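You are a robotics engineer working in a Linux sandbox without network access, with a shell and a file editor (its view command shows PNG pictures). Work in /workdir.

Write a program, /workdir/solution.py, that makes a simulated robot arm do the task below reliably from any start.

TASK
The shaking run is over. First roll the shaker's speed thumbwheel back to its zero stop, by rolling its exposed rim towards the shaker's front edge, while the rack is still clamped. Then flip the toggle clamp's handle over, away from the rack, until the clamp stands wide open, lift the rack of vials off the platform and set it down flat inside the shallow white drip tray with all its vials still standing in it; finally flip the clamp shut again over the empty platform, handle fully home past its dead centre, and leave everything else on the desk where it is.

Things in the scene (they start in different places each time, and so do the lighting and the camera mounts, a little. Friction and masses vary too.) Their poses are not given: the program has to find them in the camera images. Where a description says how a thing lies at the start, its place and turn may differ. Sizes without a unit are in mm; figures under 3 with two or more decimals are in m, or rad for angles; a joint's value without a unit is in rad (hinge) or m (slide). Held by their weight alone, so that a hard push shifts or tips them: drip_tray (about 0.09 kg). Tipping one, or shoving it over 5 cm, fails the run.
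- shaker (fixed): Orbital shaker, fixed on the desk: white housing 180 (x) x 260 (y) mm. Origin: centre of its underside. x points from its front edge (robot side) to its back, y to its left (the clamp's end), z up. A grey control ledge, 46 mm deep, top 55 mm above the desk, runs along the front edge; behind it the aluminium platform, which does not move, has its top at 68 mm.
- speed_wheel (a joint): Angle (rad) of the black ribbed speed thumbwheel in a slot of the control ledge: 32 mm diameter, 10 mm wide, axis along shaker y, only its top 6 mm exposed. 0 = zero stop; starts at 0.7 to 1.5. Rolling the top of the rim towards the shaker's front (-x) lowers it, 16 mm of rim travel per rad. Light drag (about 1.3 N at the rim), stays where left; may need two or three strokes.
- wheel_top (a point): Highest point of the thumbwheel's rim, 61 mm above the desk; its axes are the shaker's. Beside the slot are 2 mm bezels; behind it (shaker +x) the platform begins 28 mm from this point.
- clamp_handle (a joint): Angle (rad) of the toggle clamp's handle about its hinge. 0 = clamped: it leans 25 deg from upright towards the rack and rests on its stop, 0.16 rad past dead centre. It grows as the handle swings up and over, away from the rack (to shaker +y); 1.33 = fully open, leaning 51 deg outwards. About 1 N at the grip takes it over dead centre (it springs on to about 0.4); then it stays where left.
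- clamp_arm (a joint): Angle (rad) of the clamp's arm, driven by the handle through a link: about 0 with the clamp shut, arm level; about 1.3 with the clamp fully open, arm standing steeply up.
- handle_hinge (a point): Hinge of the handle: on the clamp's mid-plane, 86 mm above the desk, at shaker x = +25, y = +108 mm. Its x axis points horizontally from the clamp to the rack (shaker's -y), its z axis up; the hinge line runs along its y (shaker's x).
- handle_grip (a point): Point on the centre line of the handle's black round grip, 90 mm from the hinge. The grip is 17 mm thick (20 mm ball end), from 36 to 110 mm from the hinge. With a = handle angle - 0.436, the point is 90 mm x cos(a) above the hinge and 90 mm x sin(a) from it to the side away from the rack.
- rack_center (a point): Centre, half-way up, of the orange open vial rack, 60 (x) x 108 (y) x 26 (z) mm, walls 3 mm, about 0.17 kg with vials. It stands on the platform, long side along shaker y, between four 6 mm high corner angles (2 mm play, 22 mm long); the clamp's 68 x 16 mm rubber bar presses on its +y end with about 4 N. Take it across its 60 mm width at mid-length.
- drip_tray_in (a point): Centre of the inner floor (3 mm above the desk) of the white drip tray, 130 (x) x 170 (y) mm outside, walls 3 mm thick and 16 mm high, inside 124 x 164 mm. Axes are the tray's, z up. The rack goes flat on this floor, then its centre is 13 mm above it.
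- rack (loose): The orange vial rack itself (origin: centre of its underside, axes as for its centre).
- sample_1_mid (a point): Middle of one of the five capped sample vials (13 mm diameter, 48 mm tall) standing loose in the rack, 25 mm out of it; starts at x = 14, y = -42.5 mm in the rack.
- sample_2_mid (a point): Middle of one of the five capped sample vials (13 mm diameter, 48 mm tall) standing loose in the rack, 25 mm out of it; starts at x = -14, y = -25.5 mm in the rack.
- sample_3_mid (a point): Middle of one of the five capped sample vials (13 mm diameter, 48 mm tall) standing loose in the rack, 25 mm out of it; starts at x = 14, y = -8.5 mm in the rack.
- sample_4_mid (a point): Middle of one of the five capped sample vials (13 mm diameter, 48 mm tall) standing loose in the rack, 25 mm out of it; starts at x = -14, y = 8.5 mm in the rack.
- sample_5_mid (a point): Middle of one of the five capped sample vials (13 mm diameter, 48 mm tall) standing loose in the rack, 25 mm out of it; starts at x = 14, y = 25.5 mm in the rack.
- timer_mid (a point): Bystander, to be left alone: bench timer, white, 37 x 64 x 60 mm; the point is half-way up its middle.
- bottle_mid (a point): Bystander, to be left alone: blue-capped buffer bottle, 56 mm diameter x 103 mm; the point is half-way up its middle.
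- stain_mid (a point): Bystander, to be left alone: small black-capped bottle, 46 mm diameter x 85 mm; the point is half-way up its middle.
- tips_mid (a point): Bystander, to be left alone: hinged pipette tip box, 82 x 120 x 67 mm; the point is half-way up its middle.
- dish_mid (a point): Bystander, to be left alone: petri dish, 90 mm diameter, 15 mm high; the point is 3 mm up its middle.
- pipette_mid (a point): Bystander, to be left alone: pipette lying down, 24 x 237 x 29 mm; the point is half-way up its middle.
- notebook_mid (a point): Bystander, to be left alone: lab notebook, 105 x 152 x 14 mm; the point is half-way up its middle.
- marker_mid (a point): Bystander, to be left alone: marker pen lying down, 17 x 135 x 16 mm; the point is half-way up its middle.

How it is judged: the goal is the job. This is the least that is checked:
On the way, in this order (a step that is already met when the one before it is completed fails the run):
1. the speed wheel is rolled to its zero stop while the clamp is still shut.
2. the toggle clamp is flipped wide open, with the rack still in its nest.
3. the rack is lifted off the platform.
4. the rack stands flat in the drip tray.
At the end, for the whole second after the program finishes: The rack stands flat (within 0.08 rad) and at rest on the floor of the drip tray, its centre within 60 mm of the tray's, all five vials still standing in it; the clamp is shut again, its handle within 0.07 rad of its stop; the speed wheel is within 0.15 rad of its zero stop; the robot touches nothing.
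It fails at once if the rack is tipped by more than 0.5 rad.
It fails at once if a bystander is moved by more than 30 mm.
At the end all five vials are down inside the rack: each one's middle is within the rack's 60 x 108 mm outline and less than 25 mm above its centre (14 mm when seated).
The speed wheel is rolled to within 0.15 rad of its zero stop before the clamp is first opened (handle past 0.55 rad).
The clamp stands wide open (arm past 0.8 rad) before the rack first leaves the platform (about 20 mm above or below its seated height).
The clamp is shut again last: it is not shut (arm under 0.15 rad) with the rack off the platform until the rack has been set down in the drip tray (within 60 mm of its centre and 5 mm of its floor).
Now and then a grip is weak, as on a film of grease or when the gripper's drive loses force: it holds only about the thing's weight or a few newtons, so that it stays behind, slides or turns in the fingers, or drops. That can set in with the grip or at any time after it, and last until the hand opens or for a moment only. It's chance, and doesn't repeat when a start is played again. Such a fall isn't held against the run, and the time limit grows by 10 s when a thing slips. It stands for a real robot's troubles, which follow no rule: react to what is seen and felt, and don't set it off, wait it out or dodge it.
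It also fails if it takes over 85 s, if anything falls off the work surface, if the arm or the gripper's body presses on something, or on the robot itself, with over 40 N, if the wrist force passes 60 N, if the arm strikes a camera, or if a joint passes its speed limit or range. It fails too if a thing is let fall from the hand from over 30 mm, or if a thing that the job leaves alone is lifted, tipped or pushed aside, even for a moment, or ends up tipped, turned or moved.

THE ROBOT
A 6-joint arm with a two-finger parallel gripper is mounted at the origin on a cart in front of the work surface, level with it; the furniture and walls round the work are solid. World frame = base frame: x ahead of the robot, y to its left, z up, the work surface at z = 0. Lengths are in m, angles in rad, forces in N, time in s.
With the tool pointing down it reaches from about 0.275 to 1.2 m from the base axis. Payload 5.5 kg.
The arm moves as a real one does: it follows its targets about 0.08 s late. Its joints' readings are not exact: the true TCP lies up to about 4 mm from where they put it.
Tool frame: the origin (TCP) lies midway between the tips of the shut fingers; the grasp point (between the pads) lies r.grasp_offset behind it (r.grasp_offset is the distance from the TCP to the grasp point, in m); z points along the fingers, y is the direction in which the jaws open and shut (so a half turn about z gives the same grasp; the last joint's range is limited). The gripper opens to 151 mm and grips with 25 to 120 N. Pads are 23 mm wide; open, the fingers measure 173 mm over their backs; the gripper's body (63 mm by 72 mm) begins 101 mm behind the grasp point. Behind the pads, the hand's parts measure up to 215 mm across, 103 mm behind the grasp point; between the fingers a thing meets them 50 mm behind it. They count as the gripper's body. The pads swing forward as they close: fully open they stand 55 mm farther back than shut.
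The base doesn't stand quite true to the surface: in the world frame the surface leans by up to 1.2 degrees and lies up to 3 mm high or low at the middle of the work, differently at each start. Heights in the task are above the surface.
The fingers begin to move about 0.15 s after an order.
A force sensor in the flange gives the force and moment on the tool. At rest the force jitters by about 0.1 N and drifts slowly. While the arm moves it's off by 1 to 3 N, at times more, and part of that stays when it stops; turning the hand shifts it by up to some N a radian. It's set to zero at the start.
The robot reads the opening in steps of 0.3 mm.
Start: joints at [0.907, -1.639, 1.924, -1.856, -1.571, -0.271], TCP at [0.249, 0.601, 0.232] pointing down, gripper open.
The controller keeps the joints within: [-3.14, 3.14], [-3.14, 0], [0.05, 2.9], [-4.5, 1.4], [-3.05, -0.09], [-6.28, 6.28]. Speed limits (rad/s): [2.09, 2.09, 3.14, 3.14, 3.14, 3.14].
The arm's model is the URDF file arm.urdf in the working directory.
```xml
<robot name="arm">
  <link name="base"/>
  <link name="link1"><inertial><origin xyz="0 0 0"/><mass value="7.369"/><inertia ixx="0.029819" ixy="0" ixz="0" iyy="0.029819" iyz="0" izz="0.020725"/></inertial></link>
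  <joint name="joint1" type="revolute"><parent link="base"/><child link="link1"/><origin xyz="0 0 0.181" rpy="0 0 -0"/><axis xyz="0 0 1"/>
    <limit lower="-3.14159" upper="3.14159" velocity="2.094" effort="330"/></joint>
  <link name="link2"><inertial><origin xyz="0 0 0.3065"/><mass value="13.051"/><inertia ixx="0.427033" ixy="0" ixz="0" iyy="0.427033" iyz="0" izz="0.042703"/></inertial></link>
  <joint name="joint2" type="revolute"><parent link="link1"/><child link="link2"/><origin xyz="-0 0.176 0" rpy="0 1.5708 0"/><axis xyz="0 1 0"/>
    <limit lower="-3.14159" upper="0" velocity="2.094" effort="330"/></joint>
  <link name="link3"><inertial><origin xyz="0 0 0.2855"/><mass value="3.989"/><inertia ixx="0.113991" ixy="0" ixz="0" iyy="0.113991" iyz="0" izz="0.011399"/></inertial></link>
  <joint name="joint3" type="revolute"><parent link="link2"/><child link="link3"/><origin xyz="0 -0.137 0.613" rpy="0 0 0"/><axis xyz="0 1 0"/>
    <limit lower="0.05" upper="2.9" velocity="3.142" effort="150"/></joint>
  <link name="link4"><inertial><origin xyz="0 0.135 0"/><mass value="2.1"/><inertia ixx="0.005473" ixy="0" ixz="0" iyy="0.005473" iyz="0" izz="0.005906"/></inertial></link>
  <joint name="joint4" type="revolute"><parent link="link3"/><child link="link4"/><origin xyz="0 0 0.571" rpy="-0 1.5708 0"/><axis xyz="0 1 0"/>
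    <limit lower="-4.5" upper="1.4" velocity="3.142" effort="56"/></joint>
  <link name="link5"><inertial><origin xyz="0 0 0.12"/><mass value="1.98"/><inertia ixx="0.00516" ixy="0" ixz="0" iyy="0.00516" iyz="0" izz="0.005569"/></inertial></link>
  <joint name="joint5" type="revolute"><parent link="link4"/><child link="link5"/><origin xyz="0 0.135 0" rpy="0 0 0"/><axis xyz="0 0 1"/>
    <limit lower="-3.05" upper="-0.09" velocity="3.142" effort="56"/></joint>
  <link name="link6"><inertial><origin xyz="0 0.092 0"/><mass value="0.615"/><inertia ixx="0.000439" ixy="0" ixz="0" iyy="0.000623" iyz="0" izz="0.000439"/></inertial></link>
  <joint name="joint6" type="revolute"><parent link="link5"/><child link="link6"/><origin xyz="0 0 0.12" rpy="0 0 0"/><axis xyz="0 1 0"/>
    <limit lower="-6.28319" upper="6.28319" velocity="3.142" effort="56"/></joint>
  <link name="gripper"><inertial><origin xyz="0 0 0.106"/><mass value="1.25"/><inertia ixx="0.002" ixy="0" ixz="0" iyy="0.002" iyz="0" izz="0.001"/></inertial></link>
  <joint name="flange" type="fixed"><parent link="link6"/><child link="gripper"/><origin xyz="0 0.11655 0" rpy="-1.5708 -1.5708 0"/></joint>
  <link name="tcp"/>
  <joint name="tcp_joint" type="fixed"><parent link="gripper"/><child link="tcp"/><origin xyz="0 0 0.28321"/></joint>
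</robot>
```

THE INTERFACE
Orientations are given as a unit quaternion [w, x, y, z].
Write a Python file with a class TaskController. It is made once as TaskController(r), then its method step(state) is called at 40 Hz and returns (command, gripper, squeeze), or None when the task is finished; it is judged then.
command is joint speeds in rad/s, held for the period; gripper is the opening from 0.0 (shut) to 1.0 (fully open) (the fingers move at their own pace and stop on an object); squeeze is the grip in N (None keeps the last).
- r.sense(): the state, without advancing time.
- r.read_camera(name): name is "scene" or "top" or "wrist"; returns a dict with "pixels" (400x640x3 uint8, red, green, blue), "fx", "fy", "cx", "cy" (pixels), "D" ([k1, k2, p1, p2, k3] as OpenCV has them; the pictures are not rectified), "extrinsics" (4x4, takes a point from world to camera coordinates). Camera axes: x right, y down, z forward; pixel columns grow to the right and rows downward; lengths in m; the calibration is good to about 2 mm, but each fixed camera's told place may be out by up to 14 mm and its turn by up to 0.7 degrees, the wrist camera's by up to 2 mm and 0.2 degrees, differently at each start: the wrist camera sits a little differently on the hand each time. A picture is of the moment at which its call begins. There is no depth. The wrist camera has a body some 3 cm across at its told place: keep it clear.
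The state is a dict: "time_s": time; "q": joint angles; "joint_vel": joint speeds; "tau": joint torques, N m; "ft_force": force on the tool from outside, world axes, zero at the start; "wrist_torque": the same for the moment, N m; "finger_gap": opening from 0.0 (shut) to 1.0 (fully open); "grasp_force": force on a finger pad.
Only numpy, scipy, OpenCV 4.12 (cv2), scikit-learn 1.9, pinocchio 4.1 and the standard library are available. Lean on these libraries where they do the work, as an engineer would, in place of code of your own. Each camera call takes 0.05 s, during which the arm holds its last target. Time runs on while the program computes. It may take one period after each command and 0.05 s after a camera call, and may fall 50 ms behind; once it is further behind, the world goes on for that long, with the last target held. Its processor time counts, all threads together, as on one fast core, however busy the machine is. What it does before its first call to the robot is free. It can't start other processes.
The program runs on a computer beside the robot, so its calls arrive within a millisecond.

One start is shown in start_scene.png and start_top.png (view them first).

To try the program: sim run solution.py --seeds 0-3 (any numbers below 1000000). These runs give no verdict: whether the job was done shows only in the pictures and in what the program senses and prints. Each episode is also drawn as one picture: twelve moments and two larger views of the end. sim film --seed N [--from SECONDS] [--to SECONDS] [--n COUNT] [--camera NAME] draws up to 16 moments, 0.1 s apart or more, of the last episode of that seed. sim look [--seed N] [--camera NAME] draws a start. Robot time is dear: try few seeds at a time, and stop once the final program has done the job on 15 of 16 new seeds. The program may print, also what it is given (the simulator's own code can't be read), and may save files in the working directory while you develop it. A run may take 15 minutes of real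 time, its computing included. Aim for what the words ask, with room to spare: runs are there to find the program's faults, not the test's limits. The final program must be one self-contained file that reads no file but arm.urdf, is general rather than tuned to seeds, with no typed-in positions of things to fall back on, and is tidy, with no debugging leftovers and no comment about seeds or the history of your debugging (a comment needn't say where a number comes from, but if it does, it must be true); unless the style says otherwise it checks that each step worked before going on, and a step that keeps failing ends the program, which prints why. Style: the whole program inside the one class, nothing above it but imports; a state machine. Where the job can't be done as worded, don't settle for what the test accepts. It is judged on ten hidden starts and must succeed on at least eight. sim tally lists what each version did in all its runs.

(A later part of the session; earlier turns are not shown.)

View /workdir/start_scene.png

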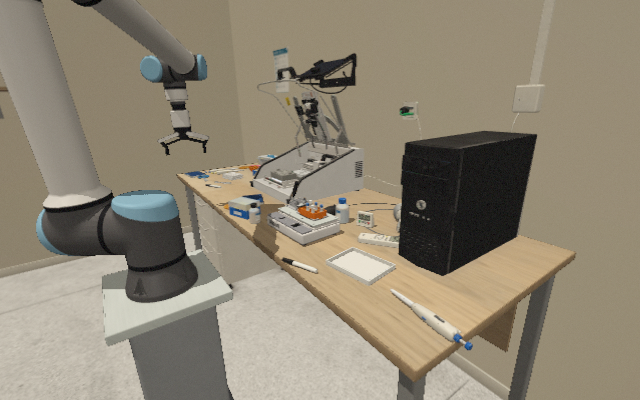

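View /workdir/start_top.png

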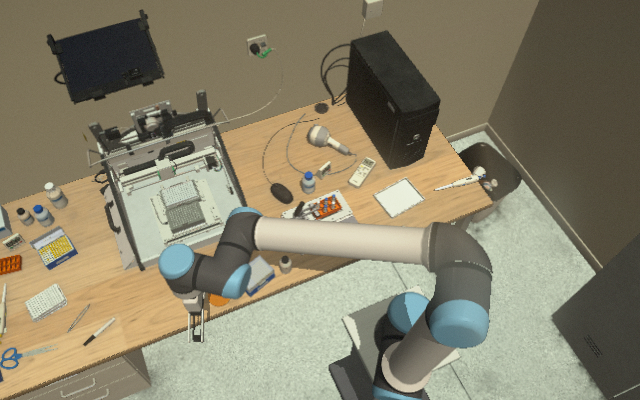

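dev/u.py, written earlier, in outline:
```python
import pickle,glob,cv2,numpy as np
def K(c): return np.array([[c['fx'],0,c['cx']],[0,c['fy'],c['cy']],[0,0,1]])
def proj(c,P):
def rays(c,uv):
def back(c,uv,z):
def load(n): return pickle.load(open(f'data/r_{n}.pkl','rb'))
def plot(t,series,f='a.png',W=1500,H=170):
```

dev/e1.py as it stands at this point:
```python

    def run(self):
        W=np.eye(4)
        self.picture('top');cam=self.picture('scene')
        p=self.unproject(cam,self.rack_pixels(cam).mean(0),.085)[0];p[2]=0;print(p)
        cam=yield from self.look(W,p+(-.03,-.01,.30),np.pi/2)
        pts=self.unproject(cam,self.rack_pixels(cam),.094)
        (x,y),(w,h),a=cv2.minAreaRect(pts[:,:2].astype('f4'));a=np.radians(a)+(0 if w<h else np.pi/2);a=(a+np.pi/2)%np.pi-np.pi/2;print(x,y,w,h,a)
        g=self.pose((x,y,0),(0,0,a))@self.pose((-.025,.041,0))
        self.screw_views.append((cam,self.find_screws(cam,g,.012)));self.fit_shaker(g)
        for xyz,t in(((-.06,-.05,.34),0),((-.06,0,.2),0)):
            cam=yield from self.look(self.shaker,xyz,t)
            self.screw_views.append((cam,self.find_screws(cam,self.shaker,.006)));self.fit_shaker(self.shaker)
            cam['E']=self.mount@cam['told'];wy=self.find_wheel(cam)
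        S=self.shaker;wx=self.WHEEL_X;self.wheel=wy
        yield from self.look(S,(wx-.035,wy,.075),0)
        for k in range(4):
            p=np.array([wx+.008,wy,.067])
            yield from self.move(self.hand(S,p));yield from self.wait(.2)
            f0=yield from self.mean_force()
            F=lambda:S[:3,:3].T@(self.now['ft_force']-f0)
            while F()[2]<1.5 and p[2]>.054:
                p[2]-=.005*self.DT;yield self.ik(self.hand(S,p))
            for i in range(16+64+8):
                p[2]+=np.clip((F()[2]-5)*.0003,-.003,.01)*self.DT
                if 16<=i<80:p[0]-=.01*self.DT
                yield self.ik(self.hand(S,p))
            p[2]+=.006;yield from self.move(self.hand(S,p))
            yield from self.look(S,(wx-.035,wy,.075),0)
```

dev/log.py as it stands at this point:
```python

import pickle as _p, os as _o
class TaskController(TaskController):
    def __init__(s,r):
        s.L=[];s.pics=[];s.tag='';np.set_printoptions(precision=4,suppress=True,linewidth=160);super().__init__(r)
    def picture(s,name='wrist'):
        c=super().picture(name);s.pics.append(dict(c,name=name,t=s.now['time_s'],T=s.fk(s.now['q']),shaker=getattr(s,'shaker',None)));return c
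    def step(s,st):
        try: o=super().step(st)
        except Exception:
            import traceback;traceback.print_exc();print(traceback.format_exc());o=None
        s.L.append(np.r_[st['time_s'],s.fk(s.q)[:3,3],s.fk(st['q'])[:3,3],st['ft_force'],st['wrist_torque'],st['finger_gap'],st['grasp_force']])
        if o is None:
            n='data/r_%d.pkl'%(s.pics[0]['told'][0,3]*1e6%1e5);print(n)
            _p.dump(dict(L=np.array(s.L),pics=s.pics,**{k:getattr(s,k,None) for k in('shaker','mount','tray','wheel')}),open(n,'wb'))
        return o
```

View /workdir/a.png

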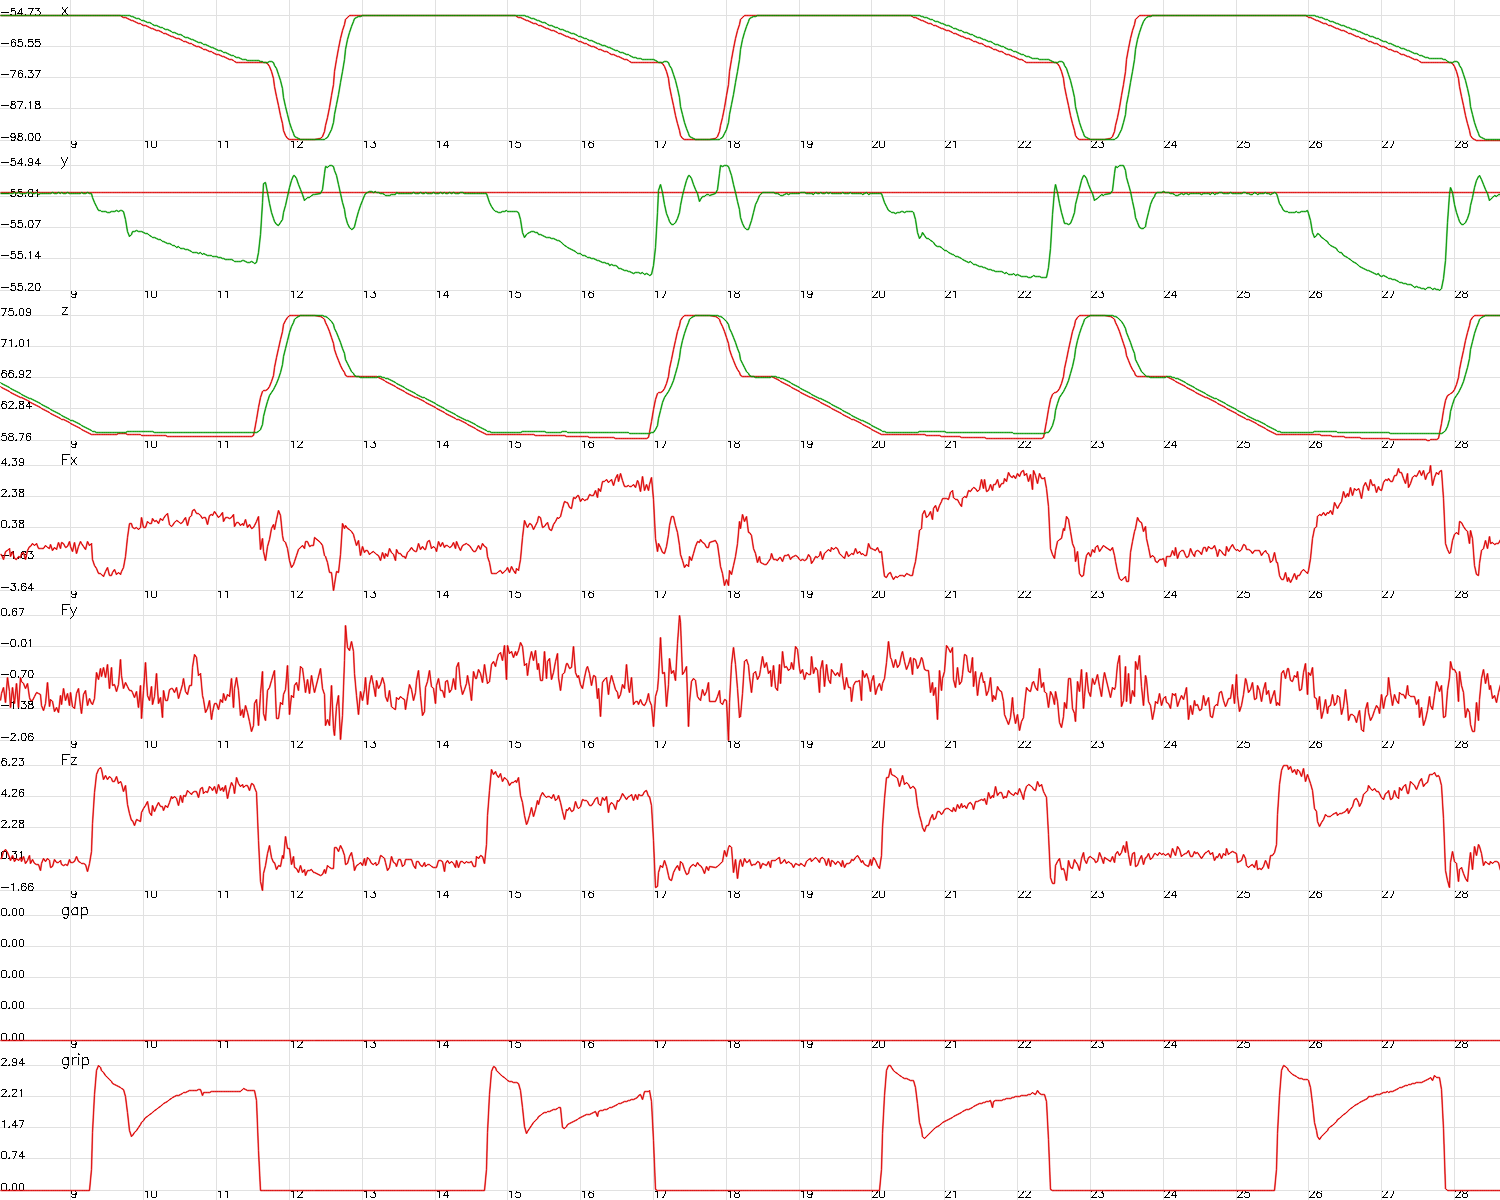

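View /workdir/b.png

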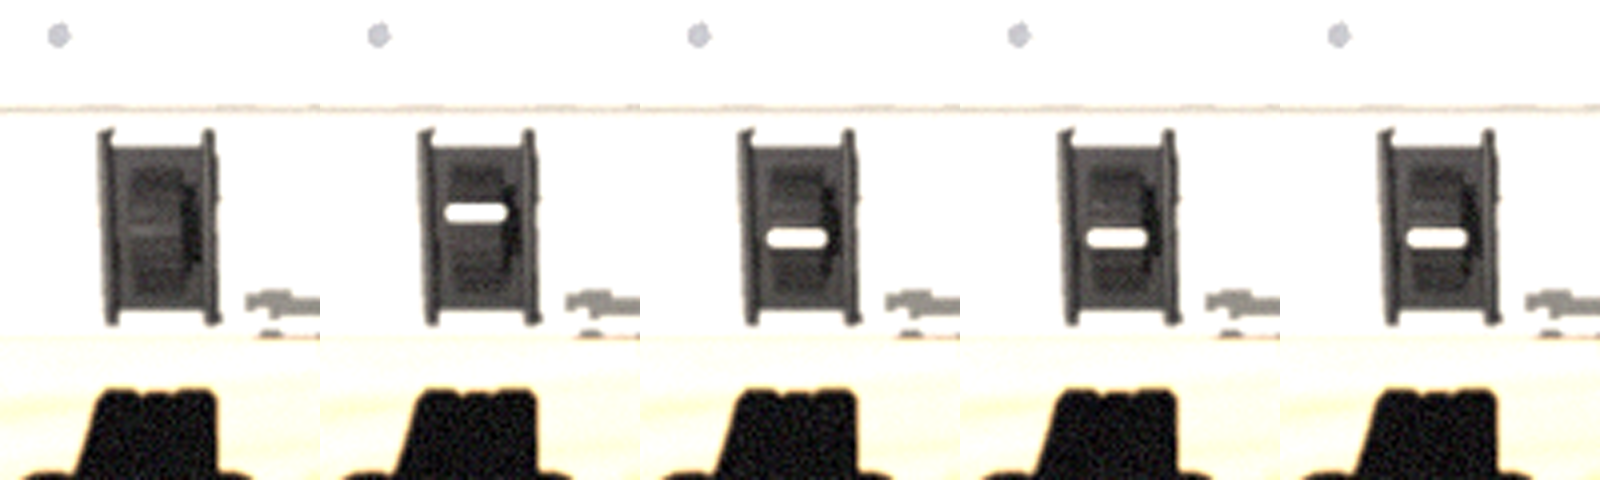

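```bash
cd /workdir; cat > dev/v1.py <<'E'
from u import *
import time
exec(open('dev/core.py').read())
s=TaskController.__new__(TaskController)
D=load(46054);P=D['pics']
S=pickle.load(open(glob.glob('data/p1_*')[0],'rb'))
cams=[P[0],P[1],P[2],P[3],S[0],S[1],S[8],S[9]]
for i in (3,5,7,9,11):
    cams.append(dict(S[1],pixels=cv2.imread(f'pics/look_{i+1}.png')[...,::-1].copy()))
cams.append(dict(S[0],pixels=cv2.imread(f'pics/look_7.png')[...,::-1].copy()))
out=[]
for c in cams:
    c['E']=c['extrinsics']
    X,Y=np.meshgrid(np.arange(.25,.9,.004),np.arange(.5,-.6,-.004));G=np.stack([X,Y,X*0+.01],-1)
    im=s.sample(c,c['pixels'],G);l=np.log(im+8.)
    f=np.clip((l[...,0]-l[...,2])*300,0,255).astype('u1')
    out.append(np.vstack([im[...,::-1],np.dstack([f]*3)]))
cv2.imwrite('a.png',np.vstack([np.hstack(out[:7]),np.hstack(out[7:])]))
for c in P[5:]:
    xs=np.arange(-.012,.0121,.001);G=np.array([[(s.WHEEL_X+.016*np.sin(a),-.055+y,.045+.016*np.cos(a)) for a in np.arange(-.3,.7,.05)] for y in(-.002,0,.002)])
    c['E']=D['mount']@c['told'];print(s.sample(c,c['pixels'][...,1].copy(),s.apply(D['shaker'],G)).mean(0).round())
E
python dev/v1.py
```

View /workdir/a.png

```text
[24. 28. 29. 29. 25. 28. 36. 38. 34. 30. 30. 32. 29. 26. 25. 27. 25. 22. 20. 21.]
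[ 24.  25.  28.  30.  30.  29.  29.  31.  38.  88. 171. 210. 159.  70.  28.  24.  26.  24.  22.  22.]
[ 26.  23.  34.  81. 151. 200. 176.  89.  36.  36.  30.  30.  32.  31.  27.  25.  24.  24.  22.  18.]
[ 26.  24.  34.  82. 150. 200. 175.  88.  36.  35.  31.  30.  31.  29.  26.  26.  25.  24.  21.  19.]
[ 27.  24.  35.  81. 151. 200. 176.  90.  38.  35.  31.  31.  32.  31.  26.  25.  26.  25.  22.  19.]
```

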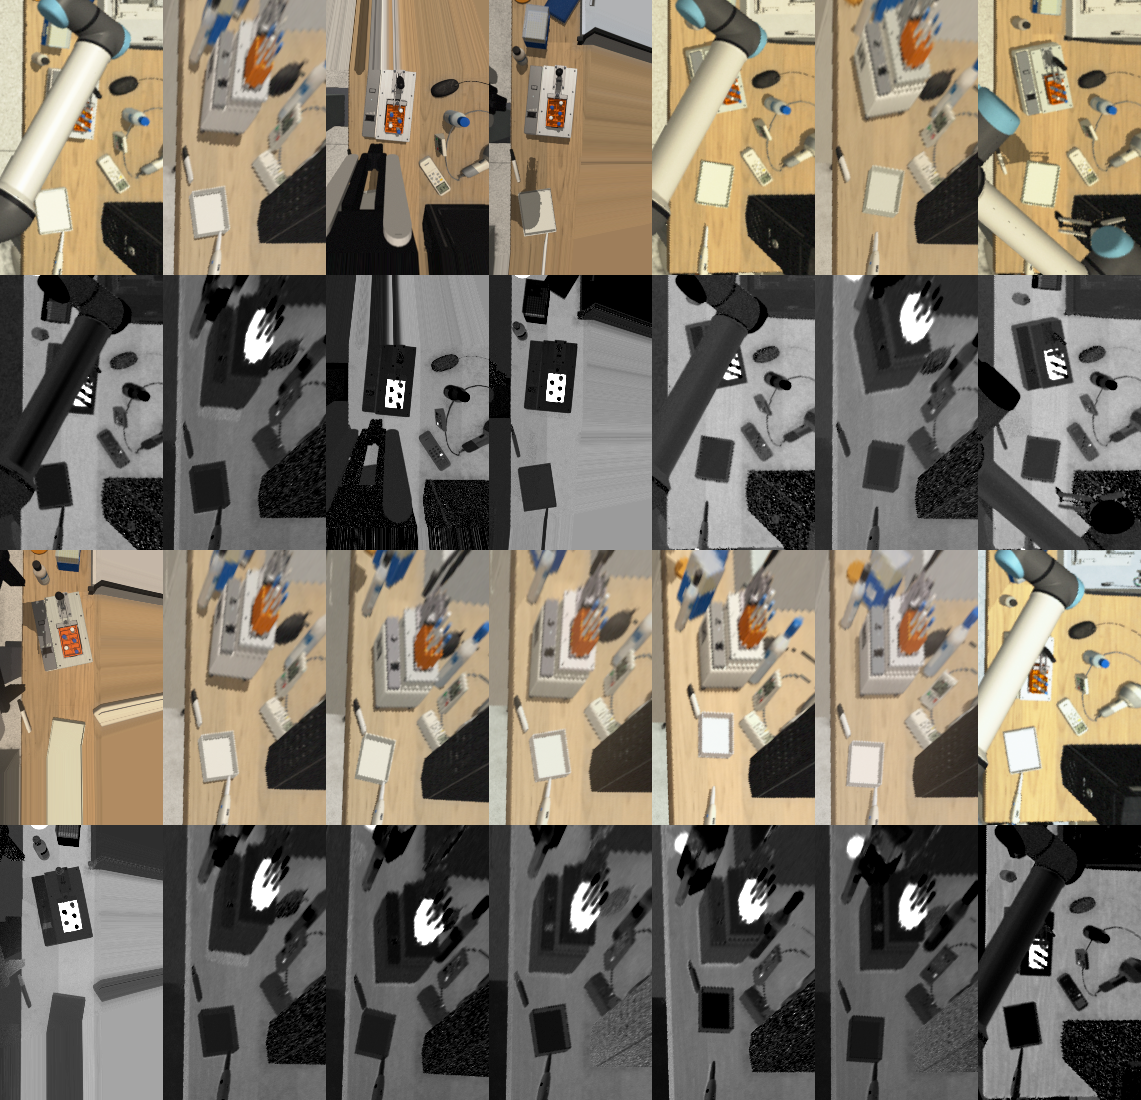

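```bash
cd /workdir; cat > solution.py <<'E'
import cv2
import numpy as np
import pinocchio as pin
from scipy.optimize import least_squares


class TaskController:
    """Zero the shaker's speed wheel, open its clamp, move the vial rack to the drip tray, shut the clamp.

    A state machine: each state is a generator that yields one joint target per control period
    and returns the next state (None when the job is done). Poses are 4x4 matrices in the world frame.
    """

    DT = 0.025
    MAX_JOINT_SPEED = 0.8 * np.array([2.09, 2.09, 3.14, 3.14, 3.14, 3.14])
    MAX_TRIES = 6               # times a state may be entered
    COLLISION_FORCE = 30.0

    # Hand. Its turn is the angle of the tool's x axis (the camera's side) in the frame worked in.
    FULL_GAP = 0.151
    FINGER_LINK = 0.080         # radius of the arc on which the pads swing
    PAD_HALF_WIDTH = 0.0115
    JAWS_ALONG_Y, JAWS_ALONG_X = 0.0, np.pi / 2

    # Features of the shaker, in its own frame.
    SCREWS = np.array([(x, y, 0.068) for x in (-0.027, 0.077) for y in (-0.115, -0.04, 0.04, 0.115)])
    NEST = np.array([0.025, -0.035, 0.068])
    WHEEL_X, WHEEL_TOP, WHEEL_RADIUS = -0.0635, 0.061, 0.016
    HINGE = np.array([0.025, 0.108, 0.086])
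    HANDLE_LEAN, HANDLE_OPEN = 0.436, 1.33
    BALL_REACH, BALL_RADIUS, GRIP_RADIUS = 0.100, 0.010, 0.0085
    ABOVE_HANDLE = 0.215        # TCP height that clears the handle at any angle

    RACK = np.array([0.060, 0.108, 0.026])
    VIAL_CAPS = np.array([(0.014 * (-1) ** k, -0.0425 + 0.017 * k, 0.051) for k in range(5)])
    TRAY = np.array([0.130, 0.170, 0.016])
    TRAY_FLOOR = 0.003
    CARRY_HEIGHT = 0.108        # of the rack's underside: clears the nest and every bystander
    OPEN_GAP = 0.082
    GRIP_GAP = 0.048            # too wide to catch the vials should the rack slide out
    GRIP_FORCE = 50.0
    TIP_CLEARANCE = 0.005       # fingertips above the rack's underside

    class Abort(Exception):
        """The job cannot go on."""

    def __init__(self, r):
        cv2.setNumThreads(1)
        self.r = r
        self.model = pin.buildModelFromUrdf("arm.urdf")
        self.data = self.model.createData()
        self.tcp_id = self.model.getFrameId("tcp")
        self.now = r.sense()
        self.q = np.array(self.now["q"], float)
        self.gap = 0.0
        self.mount = np.eye(4)      # correction to the wrist camera's told pose
        self.screw_views = []
        self.shaker = self.tray = self.rack = None
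        self.wheel_y = self.wheel_angle = self.grasp = self.held_view = None
        self.tries = {}
        self.machine = self.run(self.find_shaker)

    def step(self, state):
        self.now = state
        target = next(self.machine, None)
        if target is None:
            return None
        speed = (target - self.q) / self.DT
        speed /= max(1.0, np.max(np.abs(speed) / self.MAX_JOINT_SPEED))
        self.q = self.q + speed * self.DT
        return speed, self.gap / self.FULL_GAP, self.GRIP_FORCE

    def run(self, state):
        try:
            while state is not None:
                name = state.__name__
                self.tries[name] = self.tries.get(name, 0) + 1
                if self.tries[name] > self.MAX_TRIES:
                    raise self.Abort(f"it has not worked in {self.MAX_TRIES} tries")
                state = yield from state()
            print("Done.")
        except self.Abort as reason:
            print(f"Stopped in {name}: {reason}.")
        yield from self.wait(0.2)

    # ------------------------------------------------------------------ states

    def find_shaker(self):
        """Spot the orange rack from a fixed camera, then fit the platform's screws from above."""
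        world = np.eye(4)
        cam = self.picture("top" if self.tries["find_shaker"] % 2 == 0 else "scene")
        outline = self.rack_outline(cam)
        if outline is None:
            return self.find_shaker
        spot = self.unproject(cam, outline.mean(0), self.NEST[2] + self.RACK[2] / 2)[0]
        cam = yield from self.look(world, (spot[0] - 0.02, spot[1] - 0.01, 0.30), self.JAWS_ALONG_X)
        outline = self.rack_outline(cam)
        if outline is None:
            return self.find_shaker
        guess = self.rough_rack(cam, outline, self.NEST[2]) @ self.pose(-self.NEST)
        if not self.refine_shaker(cam, guess, reach=0.015, least=5):
            return self.find_shaker
        return self.find_tray

    def find_tray(self):
        """Spot the tray from a fixed camera, then measure it from straight above."""
        rough = self.search_tray(self.picture("top" if self.tries["find_tray"] % 2 == 0 else "scene"))
        if rough is None:
            return self.find_tray
        cam = yield from self.look(np.eye(4), (rough[0, 3] - 0.07, rough[1, 3], 0.30), self.JAWS_ALONG_Y)
        rough = self.search_tray(cam)
        self.tray = None if rough is None else self.refine_tray(cam, rough)
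        return self.find_tray if self.tray is None else self.find_wheel

    def find_wheel(self):
        """Look again with the hand turned, which also calibrates the camera's mount, and find the wheel's slot."""
        cam = yield from self.look(self.shaker, (-0.06 + 0.01 * (self.tries["find_wheel"] - 1), -0.02, self.ABOVE_HANDLE), self.JAWS_ALONG_Y)
        if not self.refine_shaker(cam, self.shaker, reach=0.006, least=4):
            return self.find_wheel
        self.wheel_y = self.locate_slot(cam)
        return self.find_wheel if self.wheel_y is None else self.zero_wheel

    def zero_wheel(self):
        """One stroke of the shut fingertips over the rim. Done when the index mark is on top and stays there."""
        def place(p):
            return self.hand(self.shaker, p, self.JAWS_ALONG_Y)

        first = self.tries["zero_wheel"] == 1
        p = np.array([self.WHEEL_X + 0.008, self.wheel_y, self.WHEEL_TOP + (0.006 if first else 0.003)])
        if first:
            yield from self.move(place(p + (-0.01, 0, 0.015)))
        yield from self.move(place(p))
        rest = yield from self.resting_force()
        while self.force(self.shaker, rest)[2] < 2.0:
            if p[2] < self.WHEEL_TOP - 0.006:
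                raise self.Abort("no wheel felt under the fingertips")
            p[2] -= 0.005 * self.DT
            yield self.ik(place(p))
        touch = self.apply(np.linalg.inv(self.shaker), self.fk(self.now["q"])[:3, 3])[2]
        while p[0] > self.WHEEL_X - 0.008:
            p[0] -= 0.014 * self.DT
            p[2] += np.clip(0.0004 * (self.force(self.shaker, rest)[2] - 6.0), -0.003, 0.01) * self.DT
            yield self.ik(place(p))
        yield from self.wait(0.1)
        yield from self.move(place(p + (0, 0, 0.005)))
        cam = yield from self.look(self.shaker, (self.WHEEL_X - 0.03, self.wheel_y, 0.072), self.JAWS_ALONG_Y)
        before, self.wheel_angle = self.wheel_angle, self.read_wheel(cam)
        if before is None or self.wheel_angle is None:
            return self.zero_wheel
        if abs(self.wheel_angle) > 0.13 or abs(self.wheel_angle - before) > 0.04:
            return self.zero_wheel
        self.shaker = self.shaker @ self.pose((0, 0, touch - self.WHEEL_TOP))
        self.rack = self.shaker @ self.pose(self.NEST)
        yield from self.rise(self.ABOVE_HANDLE)
        return self.open_clamp

    def open_clamp(self):
        angle = yield from self.read_handle(0.0 if self.tries["open_clamp"] == 1 else self.HANDLE_OPEN)
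        if angle > self.HANDLE_OPEN - 0.1:
            return self.find_rack
        yield from self.swing_handle(angle, self.HANDLE_OPEN)
        return self.open_clamp

    def find_rack(self):
        """Measure the rack from two sides, wherever it now stands, and decide whether it has to be picked up."""
        self.gap = self.OPEN_GAP
        for height in (0.15, 0.30):
            frame = self.level(self.rack)
            cam = yield from self.look(frame, (0, -0.045, height), self.JAWS_ALONG_X)
            outline = self.rack_outline(cam)
            if outline is not None:
                break
        else:
            raise self.Abort("the rack is out of sight")
        self.rack = self.rough_rack(cam, outline, frame[2, 3])
        if height > 0.15 or np.linalg.norm(self.rack[:2, 3] - frame[:2, 3]) > 0.03:
            return self.find_rack
        side = yield from self.look(frame, (-0.09, -0.045, height), self.JAWS_ALONG_X)
        rack = self.fit_rack([cam, side], self.rack)
        if rack is None:
            return self.find_rack
        self.rack = rack
        in_tray = np.linalg.inv(self.tray) @ rack
        tilt = np.arccos(min(in_tray[2, 2], 1.0))
        if tilt > 0.45:
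            raise self.Abort("the rack has tipped over")
        corners = self.apply(in_tray, self.box(self.RACK))
        if tilt < 0.07 and in_tray[2, 3] < 0.011 and np.all(np.abs(corners[:, :2]) < self.TRAY[:2] / 2 - 0.003):
            if self.count_vials(cam) < len(self.VIAL_CAPS):
                raise self.Abort("a vial is missing from the rack")
            return self.shut_clamp
        return self.grasp_rack

    def grasp_rack(self):
        """Close across the rack's width at mid-length."""
        in_shaker = np.linalg.inv(self.shaker) @ self.rack
        if np.linalg.norm(in_shaker[:3, 3] - self.NEST) < 0.005 and in_shaker[2, 2] > np.cos(0.06):
            self.rack = self.level(self.rack, self.NEST[2])
        swing_back = self.FINGER_LINK - np.sqrt(self.FINGER_LINK ** 2 - (self.RACK[0] / 2) ** 2)
        height = self.TIP_CLEARANCE - swing_back
        yield from self.move(self.hand(self.rack, (0, 0, 0.065), self.JAWS_ALONG_X))
        landed = yield from self.move(self.hand(self.rack, (0, 0, height), self.JAWS_ALONG_X), speed=0.05, stop_force=10.0)
        if landed:
            self.gap = self.GRIP_GAP
            yield from self.fingers_at_rest()
        if not landed or not self.holding():
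            print("The fingers missed the rack; trying again.")
            return self.release_rack
        self.grasp = np.linalg.inv(self.rack) @ self.fk(self.q)
        self.held_view = self.orange(self.picture())
        return self.carry_rack

    def carry_rack(self):
        """Lift the rack and take it over the tray, checking at each stop that it sits in the hand as it did."""
        start = self.level(self.rack)
        over_tray = self.tray @ self.pose((0, 0, self.CARRY_HEIGHT))
        height = (np.linalg.inv(self.shaker) @ start)[2, 3]
        stops = [(self.pose((0, 0, 0.012)) @ self.rack, 0.04),
                 (self.level(self.rack, max(self.CARRY_HEIGHT, height + 0.02)), 0.08),
                 (over_tray, 0.2)]
        for stop, speed in stops:
            yield from self.move(stop @ self.grasp, speed=speed, accel=0.7)
            yield from self.wait(0.15)
            self.rack = stop
            if self.slipped():
                print("The rack slipped in the fingers; putting it down to take it again.")
                break
        return self.lower_rack

    def lower_rack(self):
        """Lower the rack onto whatever is under it until the wrist feels it land."""
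        frame = self.level(self.rack, 0.0)
        x, y, _ = self.apply(np.linalg.inv(self.shaker), frame[:3, 3])
        on_shaker = abs(x) < 0.09 + self.RACK[0] / 2 and abs(y) < 0.13 + self.RACK[1] / 2
        floor = self.NEST[2] if on_shaker else self.TRAY_FLOOR
        height = (np.linalg.inv(frame) @ self.rack)[2, 3]
        free = True
        if height > floor + 0.03:
            height = floor + 0.028
            free = yield from self.move(frame @ self.pose((0, 0, height)) @ self.grasp, speed=0.1, accel=0.7, stop_force=8.0)
        rest = yield from self.resting_force()
        while free and self.force(frame, rest)[2] < 3.5 and height > floor - 0.012:
            height -= (0.02 if height > floor + 0.008 else 0.008) * self.DT
            yield self.ik(frame @ self.pose((0, 0, height)) @ self.grasp)
        self.rack = frame @ self.pose((0, 0, height))
        return self.release_rack

    def release_rack(self):
        self.gap = self.OPEN_GAP
        yield from self.fingers_at_rest()
        yield from self.move(self.pose((0, 0, 0.07)) @ self.fk(self.q), speed=0.12)
        return self.find_rack

    def shut_clamp(self):
        self.gap = 0.0
        yield from self.rise(self.ABOVE_HANDLE)
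        first = self.tries["shut_clamp"] == 1
        angle = yield from self.read_handle(self.HANDLE_OPEN if first else 0.0)
        if angle < 0.05:
            return None
        yield from self.swing_handle(angle, 0.0)
        return self.shut_clamp

    # ------------------------------------------------------------------ clamp handle

    def handle_point(self, angle, reach):
        """Point on the handle's centre line, in the shaker's frame."""
        lean = np.asarray(angle) - self.HANDLE_LEAN
        return self.HINGE + np.stack(np.broadcast_arrays(0.0, reach * np.sin(lean), reach * np.cos(lean)), -1)

    def pusher(self, angle, way, standoff=0.0):
        """Pose at which the side of the shut fingers touches the grip, to push it towards way * y."""
        lean = angle - self.HANDLE_LEAN
        tip = self.handle_point(angle, 0.086) - way * self.GRIP_RADIUS * np.array([0, np.cos(lean), -np.sin(lean)])
        face = min(way * tip[1], way * self.handle_point(angle, self.BALL_REACH)[1] - self.BALL_RADIUS)
        return self.hand(self.shaker, (tip[0], way * (face - self.PAD_HALF_WIDTH - standoff), tip[2]), self.JAWS_ALONG_X)

    def swing_handle(self, angle, goal):
        """Push the handle along its arc, creeping over the last part until its stop is felt."""
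        way = np.sign(goal - angle)
        beside = self.pusher(angle, way, standoff=0.008)
        above = beside.copy()
        above[2, 3] = self.shaker[2, 3] + self.ABOVE_HANDLE
        yield from self.move(above)
        yield from self.move(beside, speed=0.1)
        rest = yield from self.resting_force()
        yield from self.move(self.pusher(angle, way), speed=0.02)
        rate = 0.0
        while way * (goal - angle) > -0.08:
            left = way * (goal - angle)
            push = -way * self.force(self.shaker, rest)[1]
            if push > (5.0 if left < 0.1 else 15.0):
                break
            rate = min(rate + 1.5 * self.DT, 0.7, 0.06 + 3.0 * max(left - 0.05, 0.0))
            angle += way * rate * self.DT
            yield self.ik(self.pusher(angle, way))
        yield from self.wait(0.1)
        yield from self.move(self.pusher(angle, way, standoff=0.007) @ self.pose((0, 0, -0.003)))
        yield from self.rise(self.ABOVE_HANDLE)

    def read_handle(self, expected):
        """Look at the handle and return the angle at which a dark grip with a ball end fits the picture best."""
        ball_y = self.handle_point(expected, self.BALL_REACH)[1]
        cam = yield from self.look(self.shaker, (-0.025, ball_y - 0.055, self.ABOVE_HANDLE + 0.02), self.JAWS_ALONG_X)
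        grey = self.log_grey(cam)
        angles = np.arange(-0.1, 1.45, 0.005)
        balls = self.apply(self.shaker, self.handle_point(angles, self.BALL_REACH))
        sight = balls - np.linalg.inv(self.extrinsics(cam))[:3, 3]
        across = np.cross(sight, self.shaker[:3, 1])
        along = np.cross(sight, across)
        t = np.linspace(0, 2 * np.pi, 24, endpoint=False)[:, None]
        ring = sum(f(t) * (a / np.linalg.norm(a, axis=1, keepdims=True))[:, None] for f, a in ((np.cos, across), (np.sin, along)))
        inside, outside = (self.sample(cam, grey, balls[:, None] + ring * (self.BALL_RADIUS + d)) for d in (-0.0015, 0.0015))
        grip = self.sample(cam, grey, self.apply(self.shaker, self.handle_point(angles[:, None], np.linspace(0.045, 0.105, 10))))
        contrast = np.clip(outside - inside, -1, 0.8).mean(1)
        best = np.argmax(contrast - 0.5 * grip.mean(1))
        print('handle', angles[best], contrast[best])  #DBG
        if contrast[best] < 0.25:
            raise self.Abort("the clamp's handle cannot be made out")
        return angles[best]

    # ------------------------------------------------------------------ motion and feel

    def fk(self, q):
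        pin.framesForwardKinematics(self.model, self.data, np.asarray(q))
        return self.data.oMf[self.tcp_id].homogeneous.copy()

    def ik(self, goal):
        q = self.q.copy()
        for _ in range(10):
            T = self.fk(q)
            error = np.r_[goal[:3, 3] - T[:3, 3], pin.log3(goal[:3, :3] @ T[:3, :3].T)]
            if np.abs(error).max() < 1e-7:
                break
            J = pin.computeFrameJacobian(self.model, self.data, q, self.tcp_id, pin.LOCAL_WORLD_ALIGNED)
            q += np.linalg.solve(J, error)
        return q

    def wait(self, seconds):
        for _ in range(round(seconds / self.DT)):
            yield self.q

    def move(self, goal, speed=0.3, accel=1.2, stop_force=None):
        """Straight minimum-jerk move at about the mean speed given. False if stop_force cut it short."""
        start, rest = self.fk(self.q), self.now["ft_force"]
        shift = goal[:3, 3] - start[:3, 3]
        turn = pin.log3(goal[:3, :3] @ start[:3, :3].T)
        length, angle = np.linalg.norm(shift), np.linalg.norm(turn)
        duration = max(length / speed, np.sqrt(5.8 * length / accel), angle, np.sqrt(angle), self.DT)
        n = int(np.ceil(duration / self.DT))
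        for u in np.arange(1, n + 1) / n:
            felt = np.linalg.norm(self.now["ft_force"] - rest)
            if stop_force is not None and felt > stop_force:
                self.q_back = None
                return False
            if felt > self.COLLISION_FORCE:
                raise self.Abort("the hand ran into something")
            s = u ** 3 * (10 - 15 * u + 6 * u * u)
            T = self.pose(start[:3, 3] + s * shift, s * turn)
            T[:3, :3] = T[:3, :3] @ start[:3, :3]
            yield self.ik(T)
        return True

    def rise(self, height):
        goal = self.fk(self.q)
        goal[2, 3] = max(goal[2, 3], self.shaker[2, 3] + height)
        yield from self.move(goal)

    def look(self, frame, xyz, turn):
        yield from self.move(self.hand(frame, xyz, turn))
        yield from self.wait(0.25)
        return self.picture()

    def resting_force(self):
        yield from self.wait(0.15)
        readings = []
        for q in self.wait(0.125):
            yield q
            readings.append(self.now["ft_force"])
        return np.mean(readings, axis=0)

    def force(self, frame, rest):
        return frame[:3, :3].T @ (self.now["ft_force"] - rest)

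    def fingers_at_rest(self):
        yield from self.wait(0.25)
        for _ in range(15):
            before = self.now["finger_gap"]
            yield from self.wait(0.1)
            if abs(self.now["finger_gap"] - before) * self.FULL_GAP < 0.0005:
                return

    def holding(self):
        return abs(self.now["finger_gap"] * self.FULL_GAP - self.RACK[0]) < 0.005

    def slipped(self):
        """The rack looks different from the wrist than when it was gripped, or the jaws have closed further."""
        view = self.orange(self.picture())
        change = np.count_nonzero(view != self.held_view) / max(np.count_nonzero(self.held_view), 1)
        print('change', change)  #DBG
        return not self.holding() or change > 0.5

    # ------------------------------------------------------------------ geometry

    @staticmethod
    def pose(xyz, rotvec=(0, 0, 0)):
        T = np.eye(4)
        T[:3, :3] = pin.exp3(np.array(rotvec, float))
        T[:3, 3] = xyz
        return T

    @staticmethod
    def apply(T, points):
        return np.asarray(points, float) @ T[:3, :3].T + T[:3, 3]

    @staticmethod
    def box(size):
        return np.array([(x, y, z) for x in (-0.5, 0.5) for y in (-0.5, 0.5) for z in (0, 1)]) * size

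    @staticmethod
    def half_turn(angle):
        return (angle + np.pi / 2) % np.pi - np.pi / 2

    def hand(self, frame, xyz, turn):
        """TCP pose at xyz in the frame, pointing down."""
        return frame @ self.pose(xyz, (0, 0, turn)) @ np.diag([1.0, -1, -1, 1])

    def level(self, T, height=None):
        """The pose turned parallel to the desk and, if given, put at a height above it."""
        local = np.linalg.inv(self.shaker) @ T
        xyz = (local[0, 3], local[1, 3], local[2, 3] if height is None else height)
        return self.shaker @ self.pose(xyz, (0, 0, np.arctan2(local[1, 0], local[0, 0])))

    # ------------------------------------------------------------------ cameras

    def picture(self, name="wrist"):
        return dict(self.r.read_camera(name), name=name)

    def extrinsics(self, cam):
        return self.mount @ cam["extrinsics"] if cam["name"] == "wrist" else cam["extrinsics"]

    def project(self, cam, points, extrinsics=None):
        p = self.apply(self.extrinsics(cam) if extrinsics is None else extrinsics, points)
        xy = p[..., :2] / np.maximum(p[..., 2:], 1e-3)
        r2 = np.minimum((xy ** 2).sum(-1, keepdims=True), 3.0)
        return xy * (1 + cam["D"][0] * r2 + cam["D"][1] * r2 ** 2) * (cam["fx"], cam["fy"]) + (cam["cx"], cam["cy"])

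    def unproject(self, cam, pixels, z):
        K = np.array([[cam["fx"], 0, cam["cx"]], [0, cam["fy"], cam["cy"]], [0, 0, 1]])
        xy = cv2.undistortPoints(np.array(pixels, float).reshape(-1, 1, 2), K, cam["D"]).reshape(-1, 2)
        C = np.linalg.inv(self.extrinsics(cam))
        rays = np.c_[xy, np.ones(len(xy))] @ C[:3, :3].T
        return C[:3, 3] + rays * (z - C[2, 3]) / rays[:, 2:]

    def sample(self, cam, image, points, border=cv2.BORDER_REPLICATE):
        """Values of an image at a 2-D array of world points."""
        return cv2.remap(image, self.project(cam, points).astype(np.float32), None, cv2.INTER_LINEAR, borderMode=border)

    @staticmethod
    def log_grey(cam):
        return np.log(cv2.cvtColor(cam["pixels"], cv2.COLOR_RGB2GRAY).astype(np.float32) + 10)

    @staticmethod
    def warmth(cam):
        """Log ratio of red to blue: high on wood, low on white things, and the same in shadow."""
        rgb = cam["pixels"].astype(np.float32) + 8
        return np.log(rgb[..., 0] / rgb[..., 2])

    @staticmethod
    def orange(cam):
        return cv2.inRange(cv2.cvtColor(cam["pixels"], cv2.COLOR_RGB2HSV), (2, 160, 50), (13, 255, 255))

    # ------------------------------------------------------------------ seeing the shaker

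    def find_screws(self, cam, shaker, reach):
        """Rows (screw index, u, v) of the dark dots found within reach of where the pose puts the screws."""
        disc = cv2.getStructuringElement(cv2.MORPH_ELLIPSE, (11, 11))
        dots = cv2.GaussianBlur(cv2.morphologyEx(self.log_grey(cam), cv2.MORPH_BLACKHAT, disc), (0, 0), 1.3)
        offsets = np.linspace(-reach, reach, 13)
        shifts = np.array([[(x, y, 0)] for x in offsets for y in offsets])
        centre = self.SCREWS.mean(0)
        patterns = [self.apply(self.pose(centre, (0, 0, d / 0.12)), self.SCREWS - centre) + shifts for d in offsets]
        guesses = self.apply(shaker, np.concatenate(patterns))
        score = np.minimum(self.sample(cam, cv2.dilate(dots, np.ones((3, 3))), guesses), 0.35).sum(1)
        found = []
        for k, (u, v) in enumerate(np.round(self.project(cam, guesses[score.argmax()])).astype(int)):
            if not (10 <= u < dots.shape[1] - 10 and 10 <= v < dots.shape[0] - 10):
                continue
            j, i = np.unravel_index(dots[v - 4:v + 5, u - 4:u + 5].argmax(), (9, 9))
            u, v = u + i - 4, v + j - 4
            surround = dots[v - 5:v + 6:5, u - 5:u + 6:5].ravel()
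            if i in (0, 8) or j in (0, 8) or dots[v, u] < 0.15 or np.delete(surround, 4).max() > 0.5 * dots[v, u]:
                continue
            du, dv = (0.5 * (a - c) / (a - 2 * b + c) for a, b, c in (dots[v, u - 1:u + 2], dots[v - 1:v + 2, u]))
            found.append((k, u + du, v + dv))
        return np.array(found).reshape(-1, 3)

    def refine_shaker(self, cam, guess, reach, least):
        """Add a view of the screws and fit the shaker's pose and the camera's mount to all views so far."""
        found = self.find_screws(cam, guess, reach)
        if len(found) < least:
            return False
        views = self.screw_views + [(cam, found)]

        def pixel_errors(v):
            screws, mount = self.apply(self.pose(v[:3], v[3:6]), self.SCREWS), self.pose(v[6:9], v[9:])
            return np.concatenate([(self.project(c, screws[s[:, 0].astype(int)], mount @ c["extrinsics"]) - s[:, 1:]).ravel()
                                   for c, s in views])

        def residuals(v):
            return np.r_[pixel_errors(v) / 0.25, v[3:5] / 0.012, v[6:9] / 0.0012, v[9:] / 0.0025]

        start = np.r_[guess[:3, 3], pin.log3(guess[:3, :3].copy()), np.zeros(6)]
        v = least_squares(residuals, start, loss="soft_l1", x_scale=1e-3, ftol=1e-4, max_nfev=40).x
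        print('shaker', v, len(found), np.abs(pixel_errors(v)).mean())  #DBG
        if np.abs(pixel_errors(v)).mean() > 0.6:
            return False
        self.screw_views = views
        self.shaker, self.mount = self.pose(v[:3], v[3:6]), self.pose(v[6:9], v[9:])
        return True

    def locate_slot(self, cam):
        """Shaker y of the wheel's slot, the one broad dark patch along the control ledge."""
        xs, ys = np.linspace(-0.01, 0.01, 21), np.arange(-0.125, 0.125, 0.0005)
        grid = np.stack(np.broadcast_arrays(self.WHEEL_X + xs[:, None], ys, 0.057), -1)
        profile = np.median(self.sample(cam, self.log_grey(cam), self.apply(self.shaker, grid)), axis=0)
        windows = np.lib.stride_tricks.sliding_window_view(profile, 53)
        score = np.minimum(windows[:, :7].mean(1), windows[:, -7:].mean(1)) - windows[:, 9:-9].mean(1)
        print('slot', ys[26 + score.argmax()], score.max())  #DBG
        return ys[26 + score.argmax()] if score.max() > 0.2 else None

    def read_wheel(self, cam):
        """Angle of the wheel from its white index mark, or None while the mark is hidden in the housing."""
        angles = np.arange(-0.4, 0.7, 0.01)
        rim = np.stack(np.broadcast_arrays(self.WHEEL_X + self.WHEEL_RADIUS * np.sin(angles),
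                                           self.wheel_y + np.linspace(-0.002, 0.002, 3)[:, None],
                                           self.WHEEL_TOP + self.WHEEL_RADIUS * (np.cos(angles) - 1)), -1)
        profile = self.sample(cam, self.log_grey(cam), self.apply(self.shaker, rim)).mean(0)
        rise = profile - np.median(profile)
        print('mark', angles[rise > 0.6 * rise.max()].mean(), rise.max())  #DBG
        return angles[rise > 0.6 * rise.max()].mean() if rise.max() > 0.8 else None

    # ------------------------------------------------------------------ seeing the tray

    def search_tray(self, cam):
        """Rough pose of the best pale, even, tray-sized rectangle ringed by wood on the desk round the shaker."""
        cell, n = 0.005, 281
        axis = (np.arange(n) - n // 2) * cell
        desk = self.apply(self.shaker, np.stack(np.broadcast_arrays(axis, axis[:, None], self.TRAY[2] / 2), -1))
        warmth = self.sample(cam, self.warmth(cam), desk)
        dark = (self.sample(cam, self.log_grey(cam), desk, cv2.BORDER_CONSTANT) < 4.0).astype(np.float32)
        warmth = np.clip(warmth, 0, 0.7) * (1 - dark)
        w, h = np.round(self.TRAY[:2] / cell).astype(int)
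        best, best_score = None, 0.05
        for yaw in np.arange(-90, 90, 6):
            turn = cv2.getRotationMatrix2D((n // 2, n // 2), float(yaw), 1)
            image, shade = cv2.warpAffine(warmth, turn, (n, n)), cv2.warpAffine(dark, turn, (n, n), borderValue=1)
            inner = (w - 3, h - 3)
            mean = cv2.blur(image, inner)
            spread = np.sqrt(np.maximum(cv2.blur(image ** 2, inner) - mean ** 2, 0))
            sides, ends = cv2.blur(image, (3, h - 3)), cv2.blur(image, (w - 3, 3))
            ring = np.array([np.roll(sides, s * (w // 2 + 3), 1) for s in (-1, 1)] + [np.roll(ends, s * (h // 2 + 3), 0) for s in (-1, 1)])
            score = 0.6 * ring.mean(0) + 0.4 * ring.min(0) - mean - spread - cv2.blur(shade, inner)
            row, col = np.unravel_index(score.argmax(), score.shape)
            if score[row, col] > best_score:
                best_score = score[row, col]
                best = self.shaker @ self.pose((0, 0, 0), (0, 0, np.radians(yaw))) @ self.pose((axis[col], axis[row], 0))
        print('tray', cam['name'], best_score, None if best is None else best[:3, 3])  #DBG
        return best

    def refine_tray(self, cam, rough):
        """Fit the rim's rectangle to the steps from white to wood along its four sides."""
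        normals = np.repeat([(1, 0, 0), (-1, 0, 0), (0, 1, 0), (0, -1, 0)], 15, axis=0)
        along = np.tile(np.linspace(-0.4, 0.4, 15), 4)[:, None] * np.cross(normals, (0, 0, 1))
        rim = (normals / 2 + along + (0, 0, 1)) * self.TRAY
        offsets = np.arange(-0.02, 0.02, 0.0005)
        lines = self.apply(rough, rim[:, None] + offsets[:, None] * normals[:, None])
        steps = np.gradient(cv2.GaussianBlur(self.sample(cam, self.warmth(cam), lines), (13, 1), 2), axis=1)
        edge = lines[np.arange(len(rim)), steps.argmax(1)]

        def placed(v):
            return rough @ self.pose((v[0], v[1], 0), (0, 0, v[2]))

        def residuals(v):
            return ((self.apply(np.linalg.inv(placed(v)), edge) - rim) * normals).sum(1)

        fit = least_squares(residuals, np.zeros(3), loss="soft_l1", f_scale=0.001)
        print('tray fit', placed(fit.x)[:3, 3], fit.x, np.percentile(np.abs(fit.fun), [50, 80]))  #DBG
        return placed(fit.x) if np.percentile(np.abs(fit.fun), 80) < 0.004 else None

    # ------------------------------------------------------------------ seeing the rack

    def rack_outline(self, cam):
        """Pixels on the convex hull of the largest orange patch."""
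        mask = cv2.morphologyEx(self.orange(cam), cv2.MORPH_OPEN, np.ones((3, 3) if cam["name"] == "wrist" else (1, 1), np.uint8))
        count, labels, stats, _ = cv2.connectedComponentsWithStats(cv2.dilate(mask, np.ones((5, 5), np.uint8)))
        if count < 2:
            return None
        pixels = cv2.findNonZero(mask * (labels == 1 + stats[1:, cv2.CC_STAT_AREA].argmax()))
        if len(pixels) < (500 if cam["name"] == "wrist" else 25):
            return None
        return cv2.convexHull(pixels)[:, 0].astype(float)

    def rough_rack(self, cam, outline, z):
        """Pose of the rack if it stands level at world height z."""
        points = self.unproject(cam, outline, z + self.RACK[2])[:, :2].astype(np.float32)
        (x, y), (w, h), degrees = cv2.minAreaRect(points)
        return self.pose((x, y, z), (0, 0, self.half_turn(np.radians(degrees) + (0 if w < h else np.pi / 2))))

    def fit_rack(self, cams, guess):
        """Fit a box to the rack's outlines: both must reach equally far in every direction of each picture."""
        outlines = [self.rack_outline(cam) for cam in cams]
        if any(outline is None for outline in outlines):
            return None
        t = np.linspace(0, 2 * np.pi, 36, endpoint=False)
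        directions = np.array([np.cos(t), np.sin(t)])
        guess = self.level(guess)

        def pixel_errors(v):
            corners = self.apply(guess @ self.pose(v[:3], v[3:6]), self.box(self.RACK))
            return np.concatenate([(self.project(cam, corners) @ directions).max(0) - (outline @ directions).max(0) - v[6]
                                   for cam, outline in zip(cams, outlines)])

        v = least_squares(lambda v: np.r_[pixel_errors(v), v[3:5] / 0.03, v[6]], np.zeros(7),
                          loss="soft_l1", x_scale=[1e-3] * 3 + [0.02] * 3 + [1], ftol=1e-4, max_nfev=40).x
        T = guess @ self.pose(v[:3], v[3:6]); print('rack', (np.linalg.inv(self.shaker) @ T)[:3, 3], (np.linalg.inv(self.tray) @ T)[:3, 3], v[3:], np.abs(pixel_errors(v)).mean())  #DBG
        return guess @ self.pose(v[:3], v[3:6]) if np.abs(pixel_errors(v)).mean() < 2.0 else None

    def count_vials(self, cam):
        """Places in the rack at which a cap hides the orange, the rack being either way round."""
        spots = self.VIAL_CAPS[:, None] + np.linspace(-0.006, 0.006, 5)[:, None] * (1, 0, 0)
        orange = self.orange(cam)
        return max(np.count_nonzero(self.sample(cam, orange, self.apply(self.rack, spots * (s, s, 1))).min(1) < 128) for s in (1, -1))
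E
sed -i '/self.q_back = None/d' solution.py
cat > dev/log.py <<'E'

import pickle as _p
class TaskController(TaskController):
    def __init__(s,r):
        s.L=[];s.pics=[];s.last={};s.ev=[];np.set_printoptions(precision=4,suppress=True,linewidth=200);super().__init__(r)
    def picture(s,name='wrist'):
        c=super().picture(name);s.pics.append(dict(c,t=s.now['time_s'],T=s.fk(s.now['q']),shaker=s.shaker,mount=s.mount,rack=s.rack,state=s.ev[-1][0] if s.ev else ''));return c
    def step(s,st):
        try: o=super().step(st)
        except Exception:
            import traceback;print(traceback.format_exc());o=None
        for k,v in s.tries.items():
            if s.last.get(k)!=v: s.ev.append((k,round(st['time_s'],1)))
        s.last=dict(s.tries)
        s.L.append(np.r_[st['time_s'],s.fk(s.q)[:3,3],s.fk(st['q'])[:3,3],st['ft_force'],st['wrist_torque'],st['finger_gap'],st['grasp_force']])
        if o is None:
            n='data/r_%d.pkl'%(s.pics[0]['extrinsics'][0,3]*1e6%1e5);print(n,' '.join('%s@%s'%e for e in s.ev))
            _p.dump(dict(L=np.array(s.L),pics=s.pics,ev=s.ev,**{k:getattr(s,k,None) for k in('shaker','mount','tray','wheel_y')}),open(n,'wb'))
        return o
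E
cat > dev/v2.py <<'E'
from u import *
import time
exec(open('solution.py').read())
s=TaskController.__new__(TaskController)
D=load(46054);P=D['pics'];s.shaker=D['shaker'];s.mount=D['mount'];s.wheel_y=-.055
S=pickle.load(open(glob.glob('data/p1_*')[0],'rb'))
cams=[P[0],P[1],P[2],P[3],S[0],S[1],S[7],S[8]]
for i in (3,5,7,9,11):
    cams.append(dict(S[1],pixels=cv2.imread(f'pics/look_{i+1}.png')[...,::-1].copy()))
for c in cams:
    t=time.time();r=s.search_tray(c);print(time.time()-t)
    if c['name']=='wrist' and r is not None:s.refine_tray(c,r)
    o=s.rack_outline(c)
    if o is not None:print('  rack',s.unproject(c,o.mean(0),.081))
for c in P[5:]:s.read_wheel(c)
def look(*a):
    return c
    yield
s.look=look
for c in P[2:5]:
    try:next(s.read_handle(0))
    except StopIteration:pass
E
python dev/v2.py
```

```text
tray top 0.29025277 [ 0.4671 -0.3465 -0.0047]
0.18613886833190918
  rack [[0.8278 1.2205 0.081 ]]
tray scene 0.21828187 [ 0.4412 -0.3393 -0.0047]
0.16795635223388672
  rack [[0.5079 0.0588 0.081 ]]
tray wrist 0.07996159 [ 0.9202 -0.1228 -0.0007]
0.17730474472045898
tray fit [ 0.918  -0.1261 -0.0008] [ 0.0035 -0.0018 -0.0308] [0.0079 0.0168]
  rack [[0.5145 0.0466 0.081 ]]
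tray wrist 0.33583632 [ 0.4423 -0.3493 -0.0048]
0.17995929718017578
tray fit [ 0.4429 -0.3453 -0.0048] [0.001  0.0039 0.0466] [0.0028 0.0042]
  rack [[0.5133 0.0405 0.081 ]]
tray top 0.43222168 [ 0.5019 -0.2372 -0.0033]
0.16753625869750977
  rack [[0.7681 1.2079 0.081 ]]
tray scene 0.20985383 [ 0.5294 -0.2586 -0.0035]
0.14289116859436035
  rack [[0.5477 0.1465 0.081 ]]
tray wrist 0.3582158 [ 0.5089 -0.268  -0.0037]
0.17792415618896484
tray fit [ 0.5105 -0.2668 -0.0036] [ 0.0014  0.0014 -0.0787] [0.0019 0.0028]
tray top 0.42437315 [ 0.5019 -0.2372 -0.0033]
0.18280267715454102
  rack [[0.5223 0.1531 0.081 ]]
tray scene 0.21309784 [ 0.4787 -0.315  -0.0043]
0.1768639087677002
  rack [[0.5409 0.0773 0.081 ]]
tray scene 0.2103527 [ 0.4534 -0.3297 -0.0046]
0.1718275547027588
  rack [[ 0.5533 -0.0506  0.081 ]]
tray scene 0.22672738 [ 0.4986 -0.3128 -0.0042]
0.19836187362670898
  rack [[ 0.5209 -0.0045  0.081 ]]
tray scene 0.29008257 [ 0.511  -0.2302 -0.0032]
0.1695713996887207
  rack [[0.5381 0.0332 0.081 ]]
tray scene 0.21939702 [ 0.4558 -0.3481 -0.0048]
0.18945765495300293
  rack [[0.5327 0.0085 0.081 ]]
mark 0.08000000000000042 0.25208378
mark 0.2750000000000006 1.735631
mark -0.01499999999999968 1.6775928
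mark -0.01499999999999968 1.6916809
mark -0.01499999999999968 1.6549575
handle 0.015000000000000097 0.6074825
handle 0.005000000000000088 0.7887061
handle 0.015000000000000097 0.79903394
```

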